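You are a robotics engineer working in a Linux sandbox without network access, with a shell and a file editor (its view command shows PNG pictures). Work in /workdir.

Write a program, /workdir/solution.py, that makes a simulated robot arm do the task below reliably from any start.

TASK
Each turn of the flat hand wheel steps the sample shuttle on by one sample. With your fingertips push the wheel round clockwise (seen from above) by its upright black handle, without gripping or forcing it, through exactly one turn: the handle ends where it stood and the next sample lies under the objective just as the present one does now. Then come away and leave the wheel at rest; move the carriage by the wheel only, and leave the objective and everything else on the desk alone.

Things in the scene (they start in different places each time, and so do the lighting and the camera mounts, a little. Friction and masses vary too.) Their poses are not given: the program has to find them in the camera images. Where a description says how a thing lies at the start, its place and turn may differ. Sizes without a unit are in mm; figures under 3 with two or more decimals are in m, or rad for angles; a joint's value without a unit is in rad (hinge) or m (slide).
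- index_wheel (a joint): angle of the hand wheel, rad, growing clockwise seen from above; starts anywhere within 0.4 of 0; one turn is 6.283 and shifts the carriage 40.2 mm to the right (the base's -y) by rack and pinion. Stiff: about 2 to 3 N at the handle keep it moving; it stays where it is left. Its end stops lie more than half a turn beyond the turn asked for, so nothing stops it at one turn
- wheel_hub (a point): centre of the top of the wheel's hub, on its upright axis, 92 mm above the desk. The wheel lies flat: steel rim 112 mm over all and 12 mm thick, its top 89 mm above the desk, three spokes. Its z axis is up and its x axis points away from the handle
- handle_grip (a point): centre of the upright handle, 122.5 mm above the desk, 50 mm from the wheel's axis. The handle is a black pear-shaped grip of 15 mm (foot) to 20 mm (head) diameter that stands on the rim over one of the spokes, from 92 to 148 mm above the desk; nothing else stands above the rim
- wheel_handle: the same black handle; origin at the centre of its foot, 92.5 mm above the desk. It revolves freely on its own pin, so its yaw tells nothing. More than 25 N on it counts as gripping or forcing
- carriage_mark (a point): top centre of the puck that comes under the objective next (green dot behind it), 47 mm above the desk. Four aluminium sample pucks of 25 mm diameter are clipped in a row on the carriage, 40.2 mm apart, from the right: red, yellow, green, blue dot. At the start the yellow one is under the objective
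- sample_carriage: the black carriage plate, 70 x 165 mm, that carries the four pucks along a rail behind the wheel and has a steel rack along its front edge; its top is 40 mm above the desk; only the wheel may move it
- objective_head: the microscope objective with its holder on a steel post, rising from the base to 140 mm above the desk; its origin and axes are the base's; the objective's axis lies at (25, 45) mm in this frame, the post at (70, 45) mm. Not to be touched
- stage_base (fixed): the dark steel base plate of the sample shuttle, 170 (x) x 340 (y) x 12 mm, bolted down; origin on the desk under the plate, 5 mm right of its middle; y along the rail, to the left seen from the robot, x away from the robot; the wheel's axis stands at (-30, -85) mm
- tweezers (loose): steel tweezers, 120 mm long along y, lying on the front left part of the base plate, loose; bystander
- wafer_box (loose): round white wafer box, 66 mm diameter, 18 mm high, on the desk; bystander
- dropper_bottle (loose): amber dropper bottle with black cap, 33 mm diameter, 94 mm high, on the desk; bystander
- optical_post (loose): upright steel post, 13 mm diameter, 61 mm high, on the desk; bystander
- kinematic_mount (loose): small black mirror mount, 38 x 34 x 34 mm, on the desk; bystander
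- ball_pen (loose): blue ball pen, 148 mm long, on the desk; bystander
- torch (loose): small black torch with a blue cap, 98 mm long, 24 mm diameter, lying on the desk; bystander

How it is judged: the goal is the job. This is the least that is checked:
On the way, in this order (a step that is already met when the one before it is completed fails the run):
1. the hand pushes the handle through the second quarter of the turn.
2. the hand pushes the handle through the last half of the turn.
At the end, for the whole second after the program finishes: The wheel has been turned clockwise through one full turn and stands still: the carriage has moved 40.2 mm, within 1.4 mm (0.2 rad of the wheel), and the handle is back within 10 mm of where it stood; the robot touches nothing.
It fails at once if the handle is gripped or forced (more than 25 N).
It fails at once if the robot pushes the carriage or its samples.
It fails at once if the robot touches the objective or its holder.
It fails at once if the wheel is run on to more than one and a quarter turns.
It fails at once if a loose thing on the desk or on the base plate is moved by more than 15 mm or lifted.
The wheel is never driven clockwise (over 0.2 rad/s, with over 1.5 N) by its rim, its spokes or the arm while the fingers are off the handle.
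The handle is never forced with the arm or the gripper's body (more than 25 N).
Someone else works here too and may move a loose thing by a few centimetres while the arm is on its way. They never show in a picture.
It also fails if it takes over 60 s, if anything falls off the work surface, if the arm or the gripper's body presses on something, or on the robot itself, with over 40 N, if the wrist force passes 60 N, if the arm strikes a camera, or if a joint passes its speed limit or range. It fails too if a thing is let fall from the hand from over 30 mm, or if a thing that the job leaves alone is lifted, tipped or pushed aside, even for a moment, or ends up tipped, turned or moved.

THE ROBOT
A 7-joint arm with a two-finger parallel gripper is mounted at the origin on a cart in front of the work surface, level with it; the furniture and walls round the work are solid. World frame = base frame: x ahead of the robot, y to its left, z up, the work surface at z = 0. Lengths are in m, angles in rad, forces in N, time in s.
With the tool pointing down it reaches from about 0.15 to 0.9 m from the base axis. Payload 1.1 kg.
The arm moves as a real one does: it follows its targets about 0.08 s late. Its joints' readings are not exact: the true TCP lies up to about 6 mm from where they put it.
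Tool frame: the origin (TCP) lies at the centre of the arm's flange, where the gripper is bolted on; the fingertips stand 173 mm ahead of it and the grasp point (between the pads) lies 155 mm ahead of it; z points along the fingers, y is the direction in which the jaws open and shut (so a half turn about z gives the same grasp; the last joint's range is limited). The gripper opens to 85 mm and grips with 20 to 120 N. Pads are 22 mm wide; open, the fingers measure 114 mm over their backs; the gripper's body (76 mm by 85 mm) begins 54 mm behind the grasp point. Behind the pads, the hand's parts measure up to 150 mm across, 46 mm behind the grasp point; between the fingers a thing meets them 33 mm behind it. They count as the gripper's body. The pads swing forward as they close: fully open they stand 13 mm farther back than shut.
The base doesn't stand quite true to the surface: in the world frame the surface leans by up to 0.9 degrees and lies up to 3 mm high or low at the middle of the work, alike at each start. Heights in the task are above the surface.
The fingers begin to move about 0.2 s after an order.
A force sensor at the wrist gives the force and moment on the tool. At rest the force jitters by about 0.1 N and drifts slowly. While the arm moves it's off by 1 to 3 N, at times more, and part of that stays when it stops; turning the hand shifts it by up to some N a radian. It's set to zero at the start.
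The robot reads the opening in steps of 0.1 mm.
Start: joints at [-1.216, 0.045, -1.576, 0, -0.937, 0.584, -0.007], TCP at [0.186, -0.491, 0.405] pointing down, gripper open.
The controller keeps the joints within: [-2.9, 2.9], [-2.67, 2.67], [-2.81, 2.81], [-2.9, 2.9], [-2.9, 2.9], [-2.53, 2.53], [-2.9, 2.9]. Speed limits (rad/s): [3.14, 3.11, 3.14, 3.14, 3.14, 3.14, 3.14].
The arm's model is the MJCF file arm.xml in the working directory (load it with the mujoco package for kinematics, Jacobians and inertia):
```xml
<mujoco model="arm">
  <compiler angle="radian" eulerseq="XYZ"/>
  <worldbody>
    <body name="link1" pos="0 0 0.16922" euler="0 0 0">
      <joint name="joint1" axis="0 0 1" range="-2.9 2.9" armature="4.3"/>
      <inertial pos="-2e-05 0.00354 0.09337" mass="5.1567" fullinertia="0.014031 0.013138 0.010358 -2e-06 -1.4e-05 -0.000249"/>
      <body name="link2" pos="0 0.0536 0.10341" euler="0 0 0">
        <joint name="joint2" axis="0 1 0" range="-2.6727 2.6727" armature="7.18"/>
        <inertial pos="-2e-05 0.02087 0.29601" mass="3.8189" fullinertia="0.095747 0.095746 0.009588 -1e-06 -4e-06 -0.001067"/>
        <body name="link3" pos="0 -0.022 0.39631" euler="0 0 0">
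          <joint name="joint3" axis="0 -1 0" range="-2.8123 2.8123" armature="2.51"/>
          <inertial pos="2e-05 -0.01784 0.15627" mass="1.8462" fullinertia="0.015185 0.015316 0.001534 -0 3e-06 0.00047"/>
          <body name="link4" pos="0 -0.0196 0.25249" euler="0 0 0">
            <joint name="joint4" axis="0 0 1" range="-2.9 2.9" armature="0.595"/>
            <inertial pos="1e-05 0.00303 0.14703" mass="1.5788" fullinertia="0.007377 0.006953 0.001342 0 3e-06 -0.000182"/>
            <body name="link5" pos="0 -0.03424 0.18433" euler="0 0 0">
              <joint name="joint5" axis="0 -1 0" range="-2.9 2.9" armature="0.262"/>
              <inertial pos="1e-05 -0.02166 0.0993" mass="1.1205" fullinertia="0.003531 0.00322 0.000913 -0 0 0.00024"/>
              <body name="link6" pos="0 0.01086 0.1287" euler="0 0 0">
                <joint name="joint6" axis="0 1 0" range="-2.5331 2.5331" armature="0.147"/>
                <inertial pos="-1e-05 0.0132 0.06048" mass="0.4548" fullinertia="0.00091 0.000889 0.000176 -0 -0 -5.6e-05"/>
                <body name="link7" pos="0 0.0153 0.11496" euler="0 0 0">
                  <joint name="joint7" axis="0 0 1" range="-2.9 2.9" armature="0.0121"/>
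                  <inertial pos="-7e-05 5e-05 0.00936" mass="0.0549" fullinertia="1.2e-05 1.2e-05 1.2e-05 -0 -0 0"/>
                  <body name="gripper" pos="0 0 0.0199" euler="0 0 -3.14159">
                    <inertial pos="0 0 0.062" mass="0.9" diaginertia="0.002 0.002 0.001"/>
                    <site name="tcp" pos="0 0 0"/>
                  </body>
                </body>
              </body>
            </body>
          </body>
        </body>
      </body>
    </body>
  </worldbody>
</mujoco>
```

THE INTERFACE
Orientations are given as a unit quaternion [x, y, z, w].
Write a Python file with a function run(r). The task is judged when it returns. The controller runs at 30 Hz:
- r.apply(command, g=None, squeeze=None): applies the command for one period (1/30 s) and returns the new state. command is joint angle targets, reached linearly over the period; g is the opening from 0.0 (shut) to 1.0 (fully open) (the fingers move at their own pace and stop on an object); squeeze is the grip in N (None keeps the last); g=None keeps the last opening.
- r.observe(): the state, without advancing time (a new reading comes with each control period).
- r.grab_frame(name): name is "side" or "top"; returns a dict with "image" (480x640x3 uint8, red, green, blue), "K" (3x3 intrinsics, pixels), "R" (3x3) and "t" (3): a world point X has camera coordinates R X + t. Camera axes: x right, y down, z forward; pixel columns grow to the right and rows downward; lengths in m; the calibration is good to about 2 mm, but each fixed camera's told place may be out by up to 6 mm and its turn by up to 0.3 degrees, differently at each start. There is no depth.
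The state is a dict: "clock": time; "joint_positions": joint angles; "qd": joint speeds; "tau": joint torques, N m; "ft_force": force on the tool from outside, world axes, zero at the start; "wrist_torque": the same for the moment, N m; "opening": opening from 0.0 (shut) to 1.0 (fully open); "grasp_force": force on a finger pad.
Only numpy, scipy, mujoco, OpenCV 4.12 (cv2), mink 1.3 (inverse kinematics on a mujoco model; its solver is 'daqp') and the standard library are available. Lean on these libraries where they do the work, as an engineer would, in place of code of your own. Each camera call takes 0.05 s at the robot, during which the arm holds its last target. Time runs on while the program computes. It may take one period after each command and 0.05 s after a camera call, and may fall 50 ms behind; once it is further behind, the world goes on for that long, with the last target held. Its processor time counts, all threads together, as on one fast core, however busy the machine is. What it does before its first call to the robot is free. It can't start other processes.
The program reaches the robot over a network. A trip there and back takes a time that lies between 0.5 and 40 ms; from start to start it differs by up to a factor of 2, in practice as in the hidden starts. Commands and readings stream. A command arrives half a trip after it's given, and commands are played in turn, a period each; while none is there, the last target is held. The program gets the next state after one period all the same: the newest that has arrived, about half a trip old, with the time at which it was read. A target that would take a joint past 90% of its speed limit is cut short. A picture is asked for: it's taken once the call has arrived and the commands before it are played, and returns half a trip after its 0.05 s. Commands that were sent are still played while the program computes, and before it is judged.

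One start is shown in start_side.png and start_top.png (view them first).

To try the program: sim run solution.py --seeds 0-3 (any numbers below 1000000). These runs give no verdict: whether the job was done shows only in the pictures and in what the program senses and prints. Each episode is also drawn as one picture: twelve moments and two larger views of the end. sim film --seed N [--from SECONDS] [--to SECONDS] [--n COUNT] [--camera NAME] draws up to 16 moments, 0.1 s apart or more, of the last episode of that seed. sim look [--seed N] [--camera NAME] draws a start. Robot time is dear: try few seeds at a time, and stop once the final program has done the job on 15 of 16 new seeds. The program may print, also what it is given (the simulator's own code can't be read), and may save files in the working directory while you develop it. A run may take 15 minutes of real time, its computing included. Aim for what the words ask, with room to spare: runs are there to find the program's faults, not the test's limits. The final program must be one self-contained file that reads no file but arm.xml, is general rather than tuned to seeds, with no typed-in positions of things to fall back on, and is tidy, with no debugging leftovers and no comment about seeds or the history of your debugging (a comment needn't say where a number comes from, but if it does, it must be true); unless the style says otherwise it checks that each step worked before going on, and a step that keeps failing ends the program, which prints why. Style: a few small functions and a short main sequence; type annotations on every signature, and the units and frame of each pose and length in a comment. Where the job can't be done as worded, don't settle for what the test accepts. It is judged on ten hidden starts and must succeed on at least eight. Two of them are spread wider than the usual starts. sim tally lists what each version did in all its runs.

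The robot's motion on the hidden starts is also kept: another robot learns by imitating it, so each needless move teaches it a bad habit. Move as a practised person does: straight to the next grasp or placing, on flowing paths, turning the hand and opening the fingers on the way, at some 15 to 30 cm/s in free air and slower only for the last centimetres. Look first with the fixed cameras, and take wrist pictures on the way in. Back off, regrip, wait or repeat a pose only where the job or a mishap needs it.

View /workdir/start_side.png

View /workdir/start_top.png

```bash
cd /workdir; ls -la; sim --help; sim run --help; sim look --help; sim film --help; nproc
```

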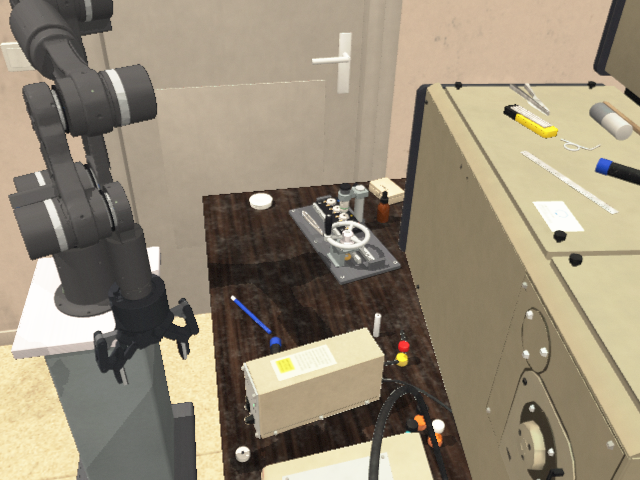

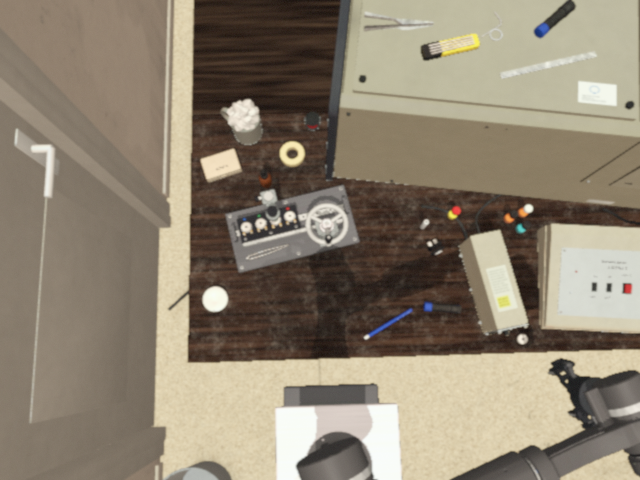

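```text
total 836
drwxr-xr-x  3 agent agent   4096 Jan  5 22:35 .
drwxr-xr-x 23 root  root    4096 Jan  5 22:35 ..
-rw-r--r--  1 agent agent   2400 Jan  1  1970 arm.xml
drwxr-xr-x  2 agent agent   4096 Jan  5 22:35 pics
-rw-r--r--  1 agent agent 437972 Jan  1  1970 start_side.png
-rw-r--r--  1 agent agent 398818 Jan  1  1970 start_top.png
usage: sim [-h] {run,look,film,tally} ...

positional arguments:
  {run,look,film,tally}

options:
  -h, --help            show this help message and exit
usage: sim run [-h] [--seeds SEEDS] [--film] program

positional arguments:
  program

options:
  -h, --help     show this help message and exit
  --seeds SEEDS
  --film
usage: sim look [-h] [--seed SEED] [--camera CAMERA]

options:
  -h, --help       show this help message and exit
  --seed SEED
  --camera CAMERA
usage: sim film [-h] [--seed SEED] [--from START] [--to STOP] [--n N]
                [--camera CAMERA]

options:
  -h, --help       show this help message and exit
  --seed SEED
  --from START
  --to STOP
  --n N
  --camera CAMERA
4
```

```bash
cd /workdir; mkdir -p data; cat > cap.py <<'E'
import numpy as np, pickle, time, os
def run(r):
    d={n:[r.grab_frame(n) for _ in range(2)] for n in ("top","side")}
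    d['s']=r.observe()
    name="data/%d.pkl"%time.time_ns()
    pickle.dump(d,open(name,"wb"))
    print(name)
    for n in ("top","side"):
        f=d[n][0]; print(n,f['K'][0,0],f['K'][:2,2],-np.array(f['R']).T@f['t'], np.abs(f['image'].astype(int)-d[n][1]['image']).mean())
E
sim run cap.py --seeds 0-7; ls pics data; sim tally
```

```text
seed 0: ran (1.66 s)
  peaks (forces smoothed over 0.04 s; joint_speed as a share of its limit): {'wrist_N': 0.06, 'joint_speed': 0.0}
  printed:
    data/1799188567858489471.pkl
    top 553.3114954036424 [315.96389822 243.35702819] [0.28449816 0.04590231 1.4954103 ] 0.9837413194444444
    side 590.0961653845923 [318.74224019 228.32438421] [ 0.27438401 -1.13242636  0.92335933] 1.0765950520833334
seed 1: ran (1.62 s)
  peaks (forces smoothed over 0.04 s; joint_speed as a share of its limit): {'wrist_N': 0.06, 'joint_speed': 0.0}
  printed:
    data/1799188567829573270.pkl
    top 553.3114954036424 [315.96389822 243.35702819] [0.28422886 0.03520584 1.4909431 ] 1.020447048611111
    side 590.0961653845923 [318.74224019 228.32438421] [ 0.29220139 -1.12740441  0.94637526] 1.0687955729166667
seed 2: ran (1.62 s)
  peaks (forces smoothed over 0.04 s; joint_speed as a share of its limit): {'wrist_N': 0.06, 'joint_speed': 0.0}
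  printed:
    data/1799188567805815413.pkl
    top 553.3114954036424 [315.96389822 243.35702819] [0.27079522 0.02771929 1.51996008] 1.060138888888889
    side 590.0961653845923 [318.74224019 228.32438421] [ 0.29723026 -1.13246354  0.94141756] 1.115329861111111
seed 3: ran (1.66 s)
  peaks (forces smoothed over 0.04 s; joint_speed as a share of its limit): {'wrist_N': 0.06, 'joint_speed': 0.0}
  printed:
    data/1799188567733560441.pkl
    top 553.3114954036424 [315.96389822 243.35702819] [0.28599303 0.02728639 1.51472268] 0.9951931423611111
    side 590.0961653845923 [318.74224019 228.32438421] [ 0.27415048 -1.13492445  0.93835191] 1.0988878038194445
seed 4: ran (1.6 s)
  peaks (forces smoothed over 0.04 s; joint_speed as a share of its limit): {'wrist_N': 0.06, 'joint_speed': 0.0}
  printed:
    data/1799188572731456736.pkl
    top 553.3114954036424 [315.96389822 243.35702819] [0.28638423 0.03340809 1.48752109] 1.021591796875
    side 590.0961653845923 [318.74224019 228.32438421] [ 0.2812248  -1.1261332   0.94704737] 1.0641981336805555
seed 5: ran (1.65 s)
  peaks (forces smoothed over 0.04 s; joint_speed as a share of its limit): {'wrist_N': 0.06, 'joint_speed': 0.0}
  printed:
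    data/1799188572745368416.pkl
    top 553.3114954036424 [315.96389822 243.35702819] [0.26110993 0.03363219 1.5177877 ] 1.0207345920138888
    side 590.0961653845923 [318.74224019 228.32438421] [ 0.30301309 -1.13761701  0.93215817] 1.1454871961805555
seed 6: ran (1.64 s)
  peaks (forces smoothed over 0.04 s; joint_speed as a share of its limit): {'wrist_N': 0.06, 'joint_speed': 0.0}
  printed:
    data/1799188572629503983.pkl
    top 553.3114954036424 [315.96389822 243.35702819] [0.26889885 0.01490968 1.51863124] 1.036904296875
    side 590.0961653845923 [318.74224019 228.32438421] [ 0.27747813 -1.13745508  0.94755526] 1.0844802517361112
seed 7: ran (1.62 s)
  peaks (forces smoothed over 0.04 s; joint_speed as a share of its limit): {'wrist_N': 0.06, 'joint_speed': 0.0}
  printed:
    data/1799188573351026569.pkl
    top 553.3114954036424 [315.96389822 243.35702819] [0.28551535 0.04412714 1.4876393 ] 1.093952907986111
    side 590.0961653845923 [318.74224019 228.32438421] [ 0.27612532 -1.15144969  0.91762363] 1.1390093315972223
8 run
data:
1799188567733560441.pkl
1799188567805815413.pkl
1799188567829573270.pkl
1799188567858489471.pkl
1799188572629503983.pkl
1799188572731456736.pkl
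1799188572745368416.pkl
1799188573351026569.pkl

pics:
version 1, cap.py: 8 runs, on seeds 0-7; peak wrist force 0 N, highest fall 0 mm, largest shift of a thing to be left alone 0 mm
The program as it stands hasn't run.
```

```bash
cd /workdir/data; i=0; for n in 567858489471 567829573270 567805815413 567733560441 572731456736 572745368416 572629503983 573351026569; do mv 1799188$n.pkl s$i.pkl; i=$((i+1)); done; cd ..
cat > v.py <<'E'
import pickle,cv2,numpy as np
T=[];S=[]
for i in range(8):
    d=pickle.load(open(f'data/s{i}.pkl','rb'))
    T.append(cv2.resize(d['top'][0]['image'][140:320,190:410,::-1],None,fx=2.2,fy=2.2,interpolation=cv2.INTER_CUBIC))
    S.append(cv2.resize(d['side'][0]['image'][140:320,230:450,::-1],None,fx=2.2,fy=2.2,interpolation=cv2.INTER_CUBIC))
cv2.imwrite('a.png',np.vstack([np.hstack(T[:4]),np.hstack(S[:4]),np.hstack(T[4:]),np.hstack(S[4:])]))
d=pickle.load(open(f'data/s0.pkl','rb'))
cv2.imwrite('b.png',np.hstack([cv2.resize(d['top'][0]['image'][160:300,220:370,::-1],None,fx=6,fy=6,interpolation=cv2.INTER_CUBIC),cv2.resize(d['side'][0]['image'][160:300,270:420,::-1],None,fx=6,fy=6,interpolation=cv2.INTER_CUBIC)]))
E
python v.py
```

View /workdir/a.png

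View /workdir/b.png

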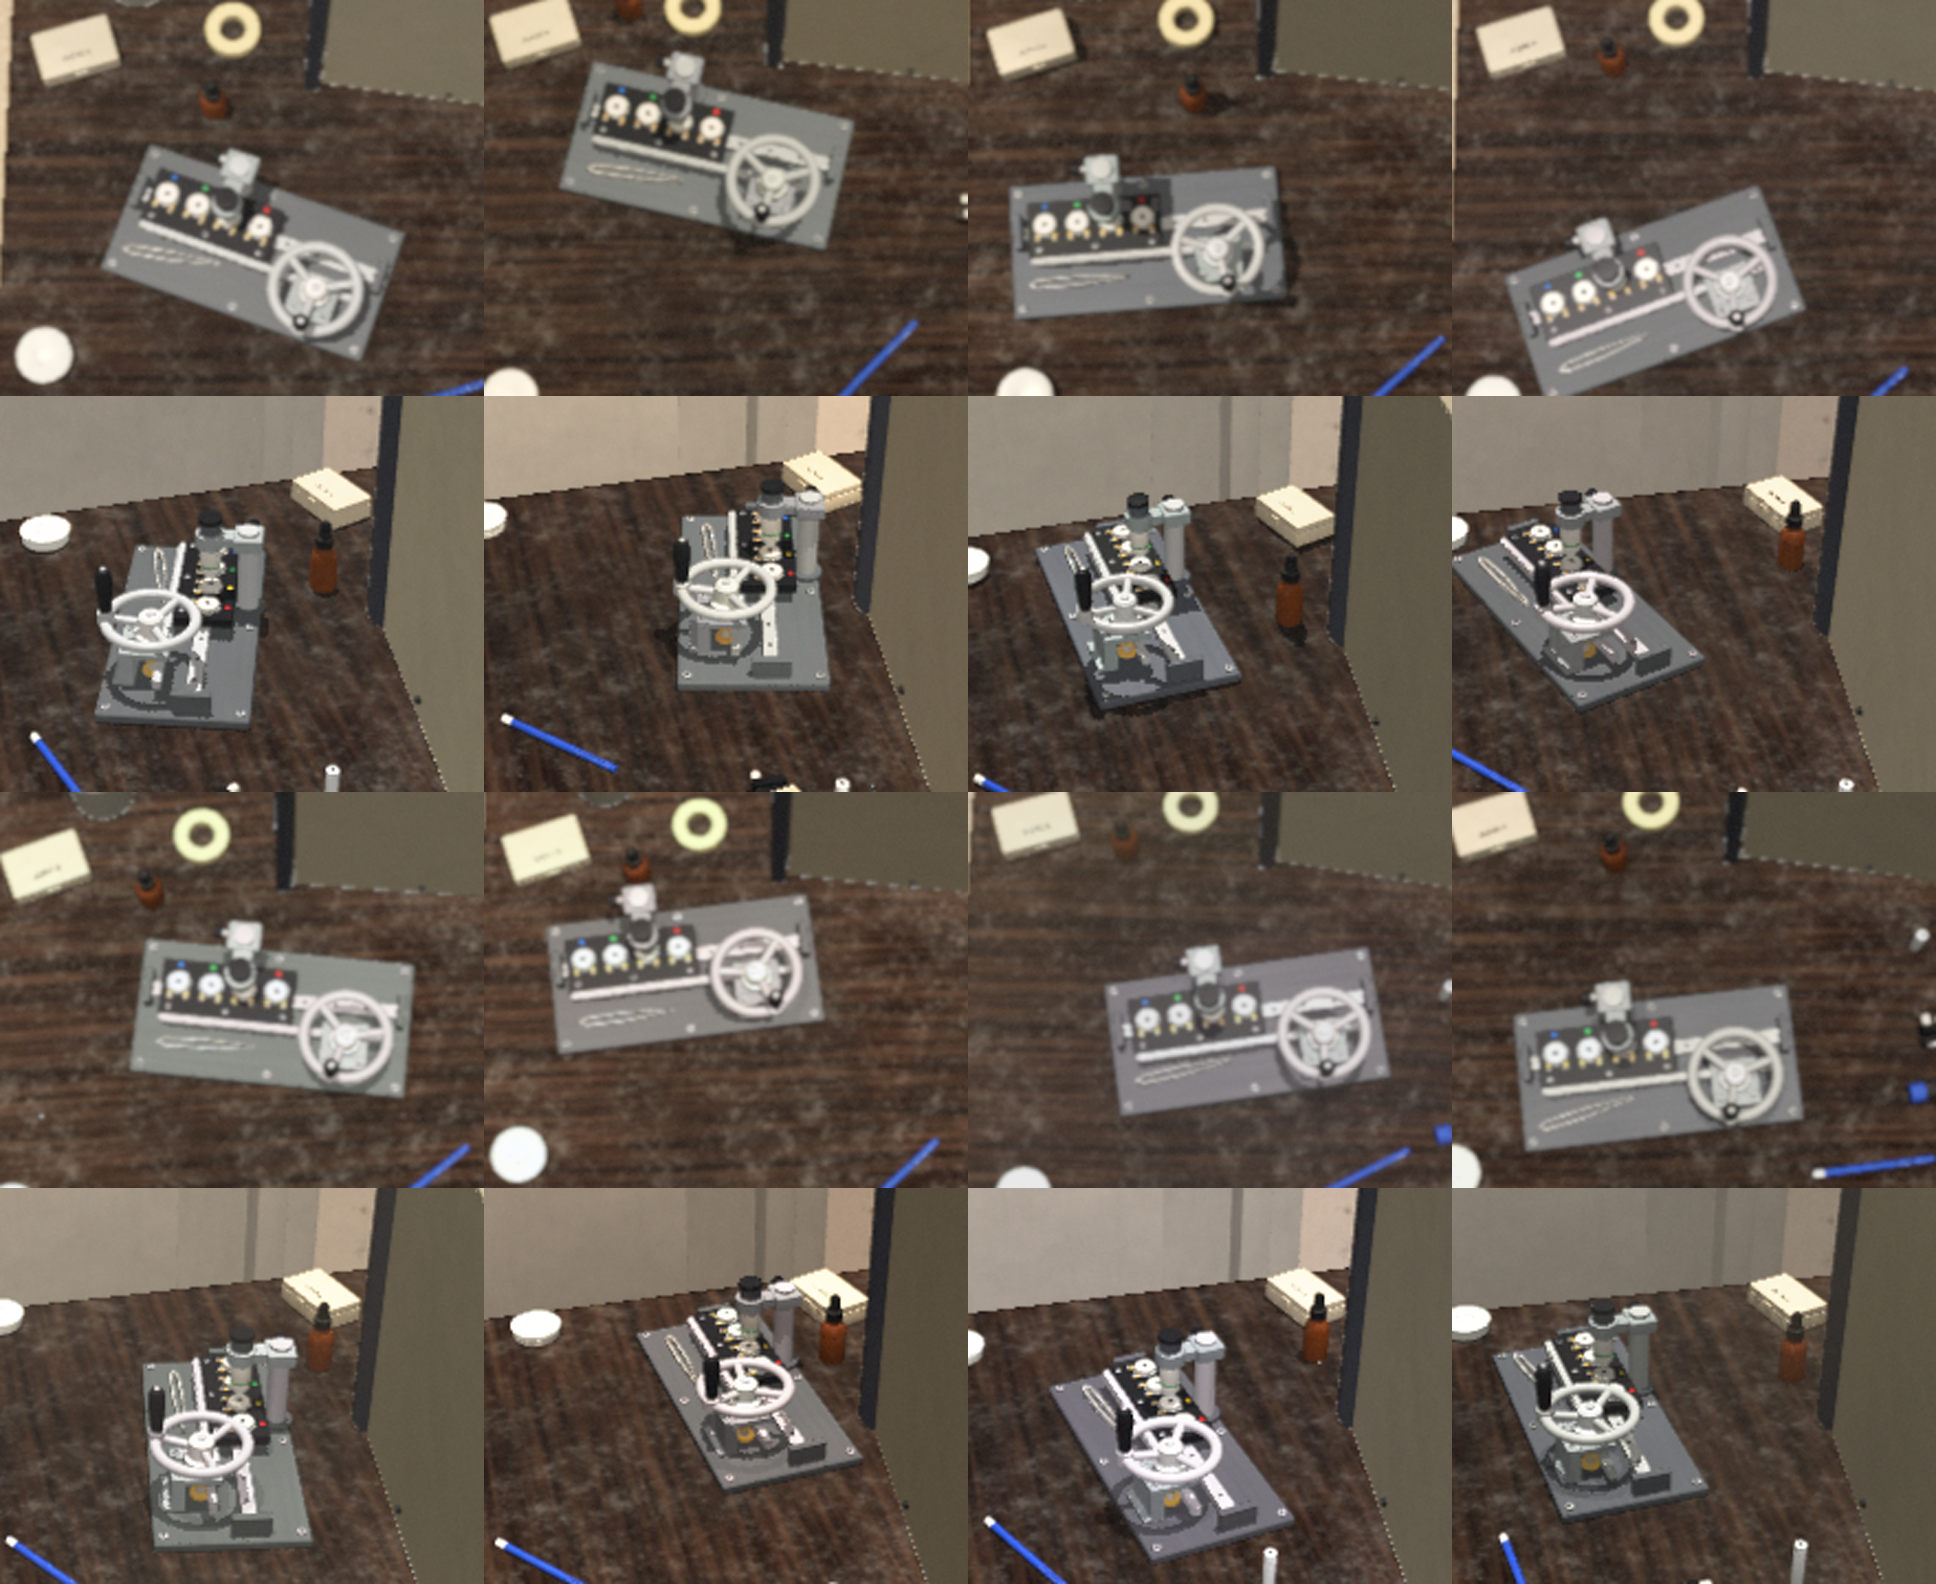

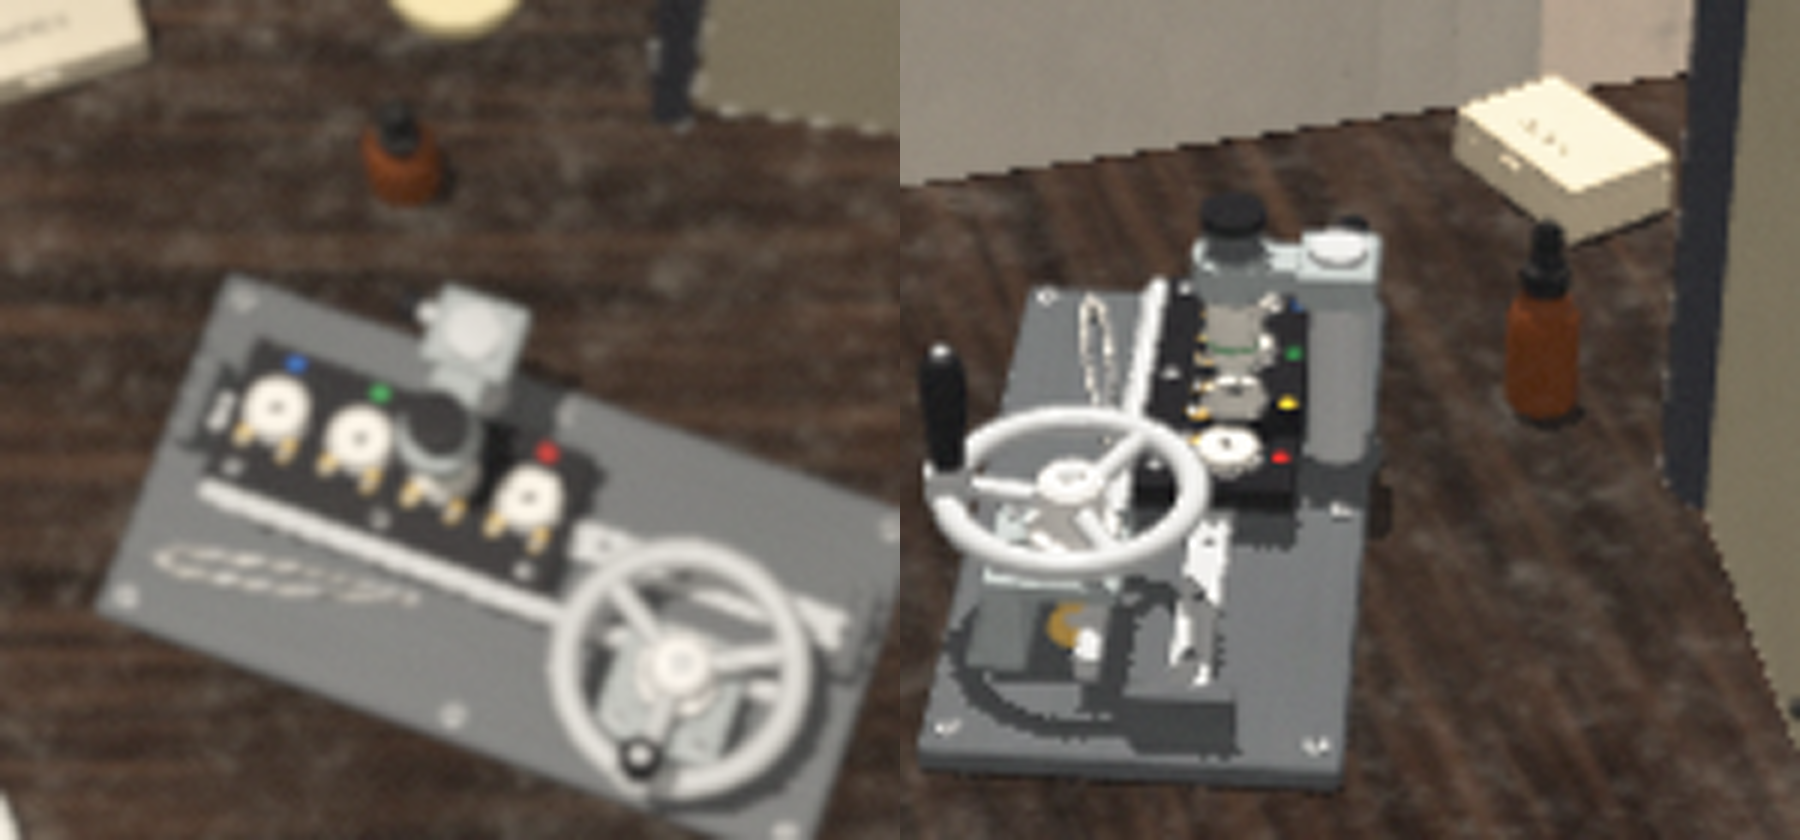

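```bash
cd /workdir; cat > per.py <<'E'
import pickle,cv2,numpy as np,time
from scipy.ndimage import map_coordinates
from scipy.optimize import minimize
def project(f,P):
    c=(P@np.asarray(f['R']).T+f['t'])@np.asarray(f['K']).T
    return c[...,:2]/c[...,2:]
def sample(f,P):
    uv=project(f,P); g=cv2.cvtColor(f['image'],cv2.COLOR_RGB2GRAY)
    return map_coordinates(g,[uv[...,1],uv[...,0]],order=1,output=np.float32,mode='nearest')
def polar(c,r,a,z):
    return np.stack(np.broadcast_arrays(c[0]+r*np.cos(a),c[1]+r*np.sin(a),z),-1)
def rim(f,c,half):
    s=np.arange(-half,half,.002); X,Y=np.meshgrid(c[0]+s,c[1]+s,indexing='ij')
    im=sample(f,np.stack([X,Y,0*X+.084],-1))
    k=np.arange(-32,33)*.002; rr=np.hypot(*np.meshgrid(k,k))
    t=(np.exp(-((rr-.05)/.006)**2)).astype(np.float32)
    m=cv2.matchTemplate(im,t,cv2.TM_CCOEFF_NORMED); i,j=np.unravel_index(m.argmax(),m.shape)
    m2=m.copy(); m2[max(i-10,0):i+10,max(j-10,0):j+10]=0
    c=np.array([X[i+32,j+32],Y[i+32,j+32]])
    return c,m.max(),m2.max()
def rect(f,c,z,half=.08,res=.0004):
    s=np.arange(half,-half,-res); X,Y=np.meshgrid(c[0]+s,c[1]+s,indexing='ij')
    uv=project(f,np.stack([X,Y,0*X+z],-1)).astype(np.float32)
    return cv2.remap(f['image'][...,::-1].copy(),uv[...,0],uv[...,1],cv2.INTER_CUBIC)
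def back(f,uv,z):
    R=np.array(f['R']);o=-R.T@f['t'];d=R.T@np.linalg.solve(f['K'],[*uv,1]);return o+d*(z-o[2])/d[2]
if __name__=='__main__':
    A=[];B=[]
    for i in range(8):
        d=pickle.load(open(f'data/s{i}.pkl','rb'));t=time.time()
        a=rim(d['top'][0],(.5,0),.45); b=rim(d['side'][0],a[0],.1)
        print(i,a,np.round((b[0]-a[0])*1000),b[1:],time.time()-t)
        A.append(rect(d['top'][0],a[0],.084));B.append(rect(d['side'][0],b[0],.084))
    cv2.imwrite('a.png',np.vstack([np.hstack(A[:4]),np.hstack(B[:4]),np.hstack(A[4:]),np.hstack(B[4:])]))
    d=pickle.load(open(f'data/s0.pkl','rb'))
    cv2.imwrite('b.png',cv2.resize(np.hstack([d['top'][0]['image'],d['side'][0]['image']])[...,::-1],None,fx=1.5,fy=1.5))
E
python per.py
```

View /workdir/a.png

View /workdir/b.png

```text
0 (array([4.96000000e-01, 3.88578059e-16]), np.float32(0.45557377), np.float32(0.296066)) [-6. -2.] (np.float32(0.46149987), np.float32(0.14887264)) 0.017938613891601562
1 (array([0.592, 0.01 ]), np.float32(0.44066608), np.float32(0.28470066)) [  8. -16.] (np.float32(0.48018554), np.float32(0.16511883)) 0.012725114822387695
2 (array([0.528, 0.066]), np.float32(0.48719338), np.float32(0.35384184)) [-2.  8.] (np.float32(0.36499622), np.float32(0.12523267)) 0.010765790939331055
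3 (array([0.486, 0.03 ]), np.float32(0.4345415), np.float32(0.32596296)) [ 2. -4.] (np.float32(0.4418161), np.float32(0.25762254)) 0.011336803436279297
4 (array([ 0.546, -0.058]), np.float32(0.4221981), np.float32(0.2586971)) [ 4. -6.] (np.float32(0.4963134), np.float32(0.12381431)) 0.011331319808959961
5 (array([0.618, 0.03 ]), np.float32(0.48022366), np.float32(0.29535818)) [0. 6.] (np.float32(0.4443154), np.float32(0.18445176)) 0.011339187622070312
6 (array([ 0.532, -0.074]), np.float32(0.46916813), np.float32(0.30475748)) [6. 6.] (np.float32(0.41277963), np.float32(0.12436937)) 0.011446714401245117
7 (array([0.484, 0.002]), np.float32(0.39987138), np.float32(0.29784548)) [-6.  2.] (np.float32(0.49672768), np.float32(0.13751152)) 0.011551141738891602
```

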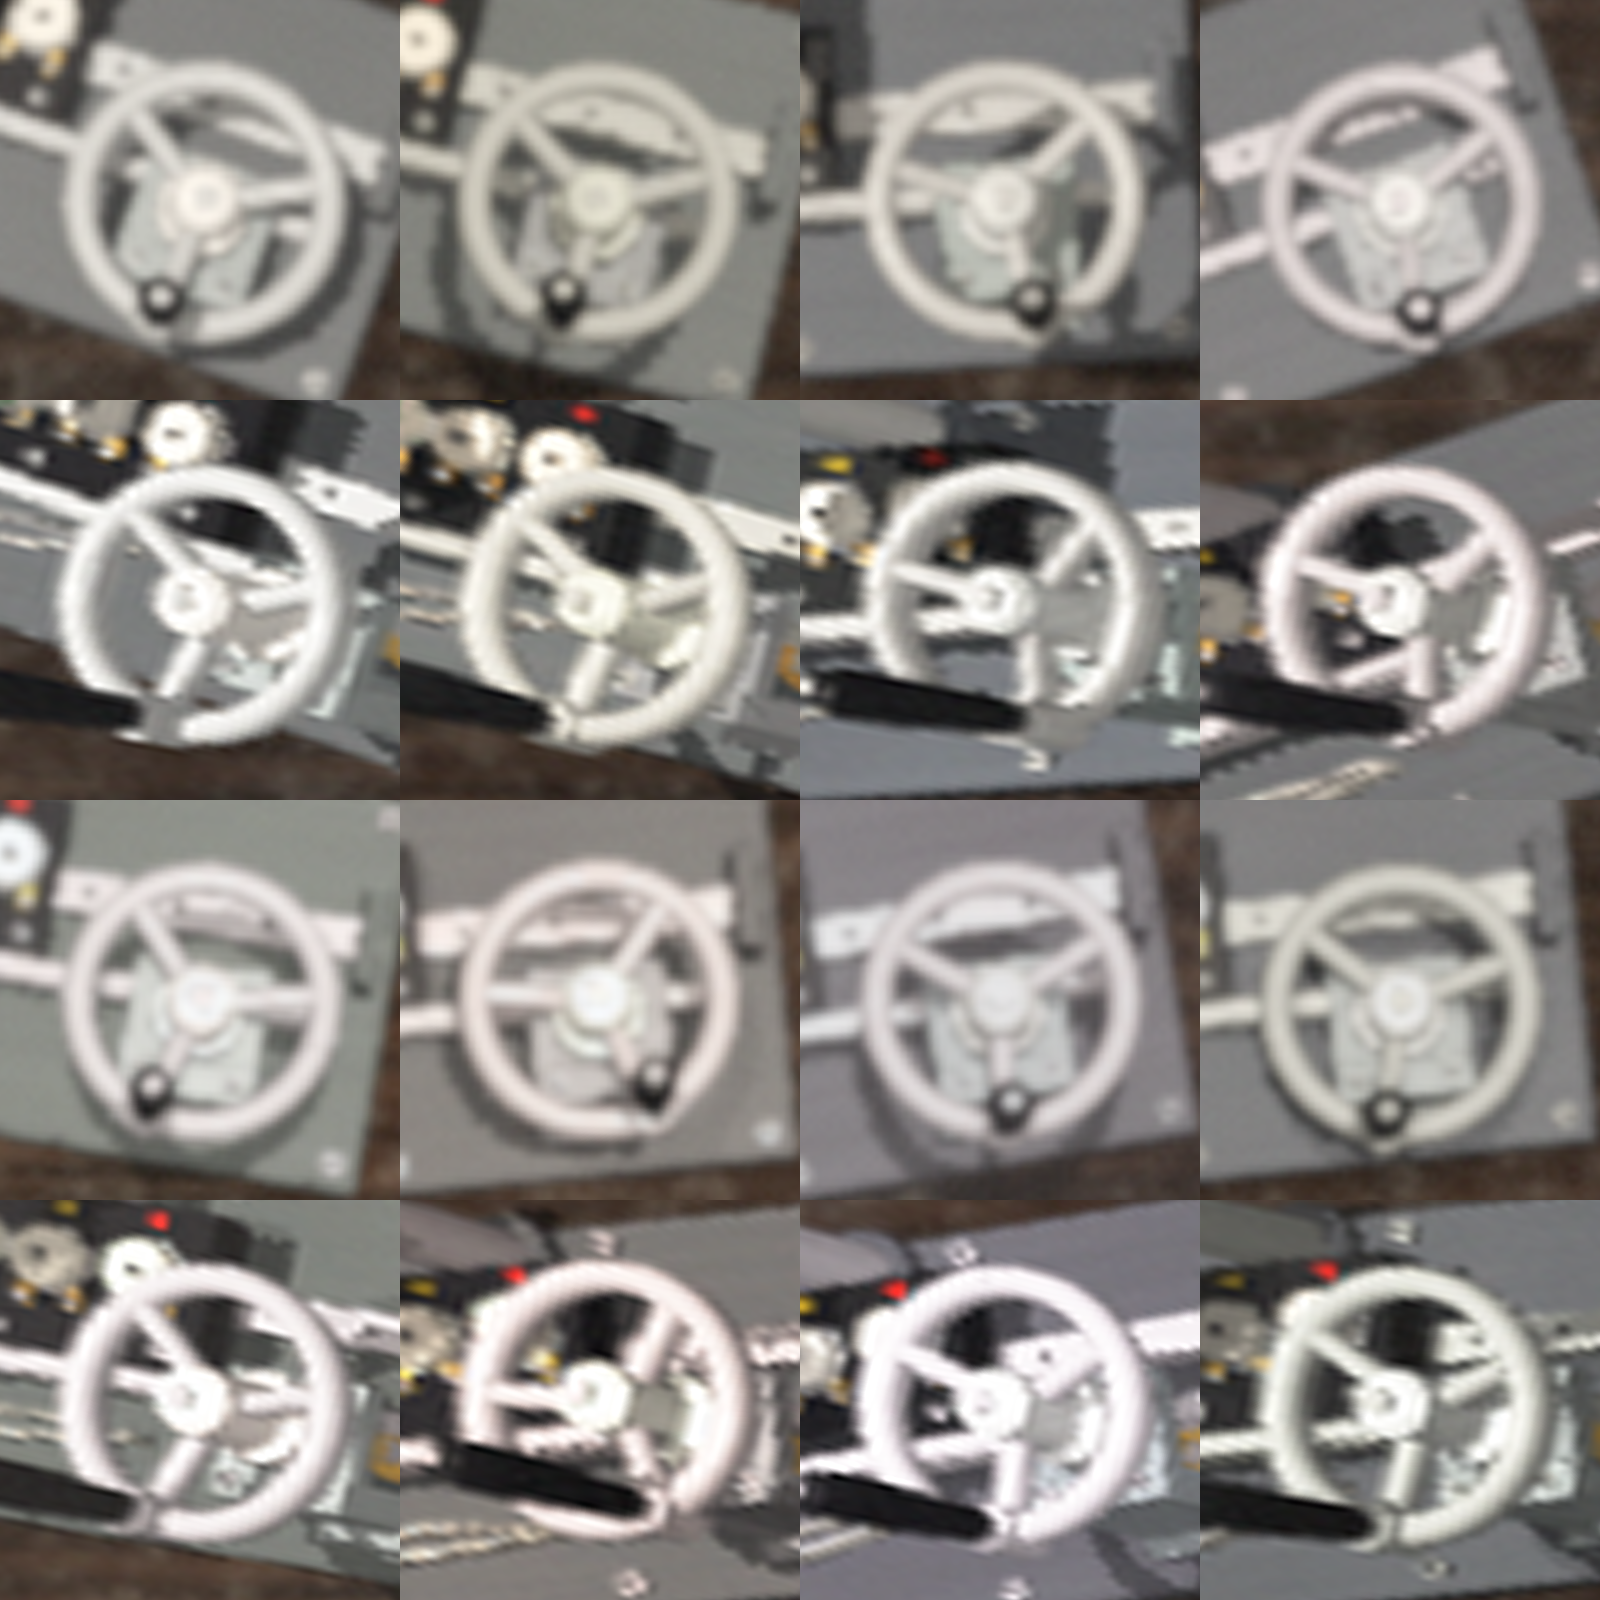

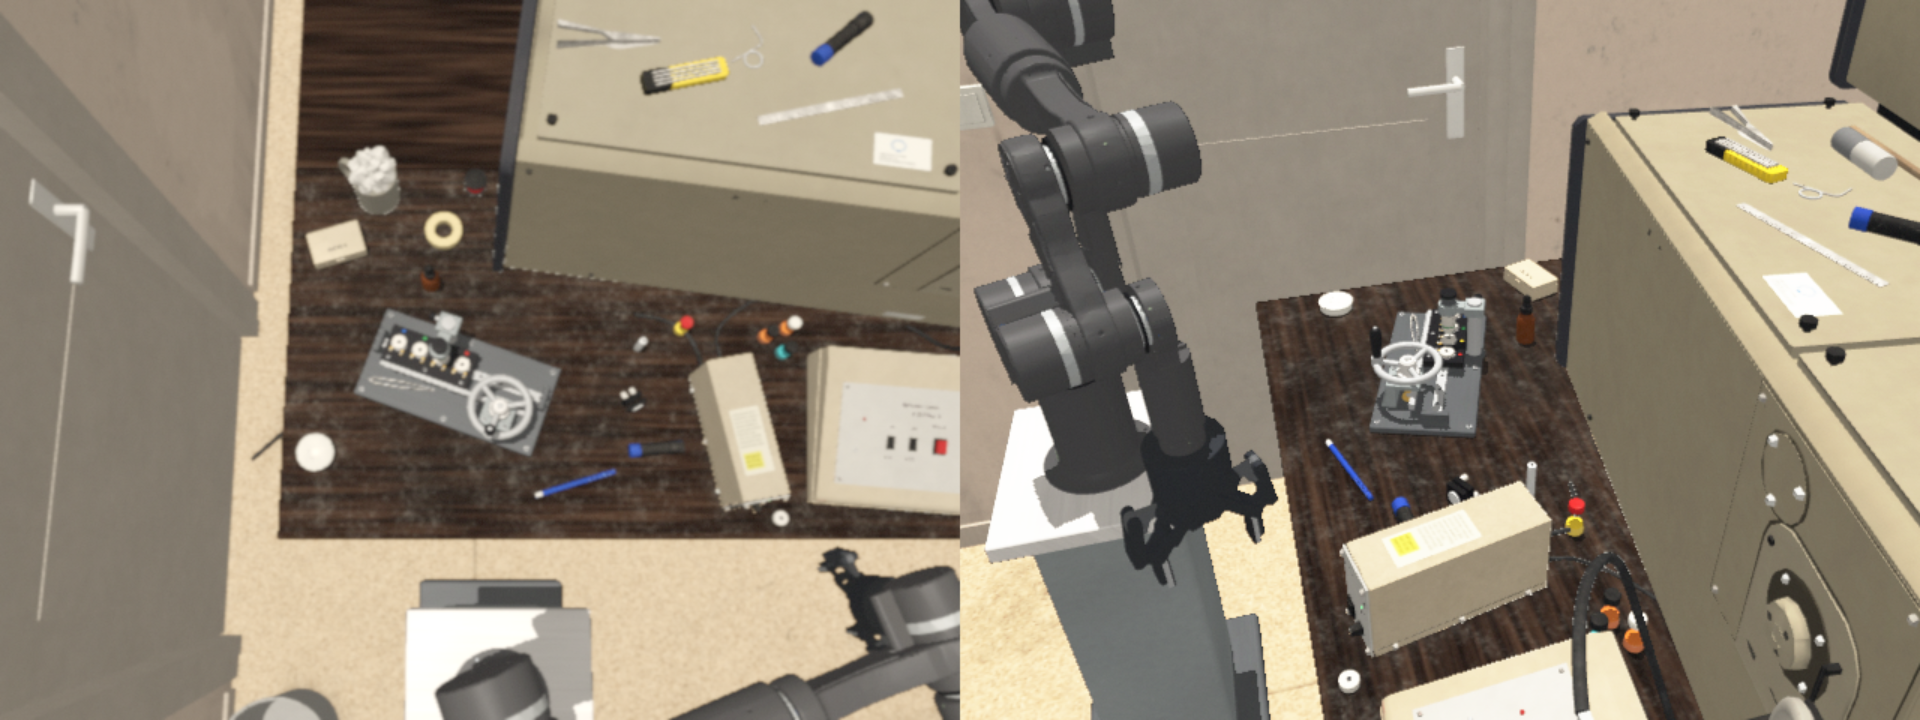

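```bash
cd /workdir; cat > g.py <<'E'
from per import *
import mujoco
d=pickle.load(open('data/s0.pkl','rb'));T=d['top'][0];S=d['side'][0]
def tri(a,b):
    P=[np.array(f['K'])@np.c_[f['R'],f['t']] for f in (T,S)]
    X=cv2.triangulatePoints(P[0],P[1],np.array(a,float)/1.5,(np.array(b,float)-[960,0])/1.5);return (X[:3]/X[3]).ravel().round(3)
print('cab foot',back(T,np.array([500,268])/1.5,0),back(T,np.array([700,297])/1.5,0),back(T,np.array([900,320])/1.5,0))
print('cab top knob',tri((552,119),(1634,113)),'corner',tri((518,160),(1590,120)))
print('box',tri((692,368),(1523,484)),tri((730,507),(1343,545)))
m=mujoco.MjModel.from_xml_path('arm.xml');D=mujoco.MjData(m);D.qpos[:]=d['s']['joint_positions'];mujoco.mj_forward(m,D)
print(D.xpos.round(3),D.site_xmat.reshape(3,3).round(3),d['s'])
E
python g.py
```

```text
cab foot [ 0.77018209 -0.00855728  0.        ] [ 0.71240463 -0.38192306  0.        ] [ 0.66686374 -0.75164973  0.        ]
cab top knob [ 0.817 -0.061  0.478] corner [ 0.771 -0.017  0.457]
box [ 0.565 -0.334  0.098] [ 0.323 -0.38   0.107]
[[ 0.     0.     0.   ]
 [ 0.     0.     0.169]
 [ 0.05   0.019  0.273]
 [ 0.036 -0.006  0.669]
 [ 0.105 -0.249  0.656]
 [ 0.137 -0.434  0.647]
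 [ 0.172 -0.496  0.539]
 [ 0.186 -0.491  0.424]
 [ 0.186 -0.491  0.404]] [[ 0.355 -0.935 -0.   ]
 [-0.935 -0.355  0.001]
 [-0.001 -0.    -1.   ]] {'clock': 0.3417, 'joint_positions': array([-1.21550115e+00,  4.51944801e-02, -1.57582816e+00,  6.73839985e-05,
       -9.36930055e-01,  5.84398151e-01, -7.50068700e-03]), 'qd': array([-0.00015252, -0.00031188,  0.00166426, -0.0004148 , -0.00099147,
        0.00022644, -0.00044153]), 'tau': array([ 2.26132758e-01, -2.29021034e+01,  2.68966569e+01, -6.30391571e-01,
        1.49503920e+00,  9.84484253e-03, -8.09208924e-04]), 'ft_force': array([-0.19352876, -0.09070632,  0.07237171]), 'wrist_torque': array([-0.01512009,  0.00442721, -0.00447375]), 'grasp_force': 0.0, 'opening': 0.9998360655737705}
```

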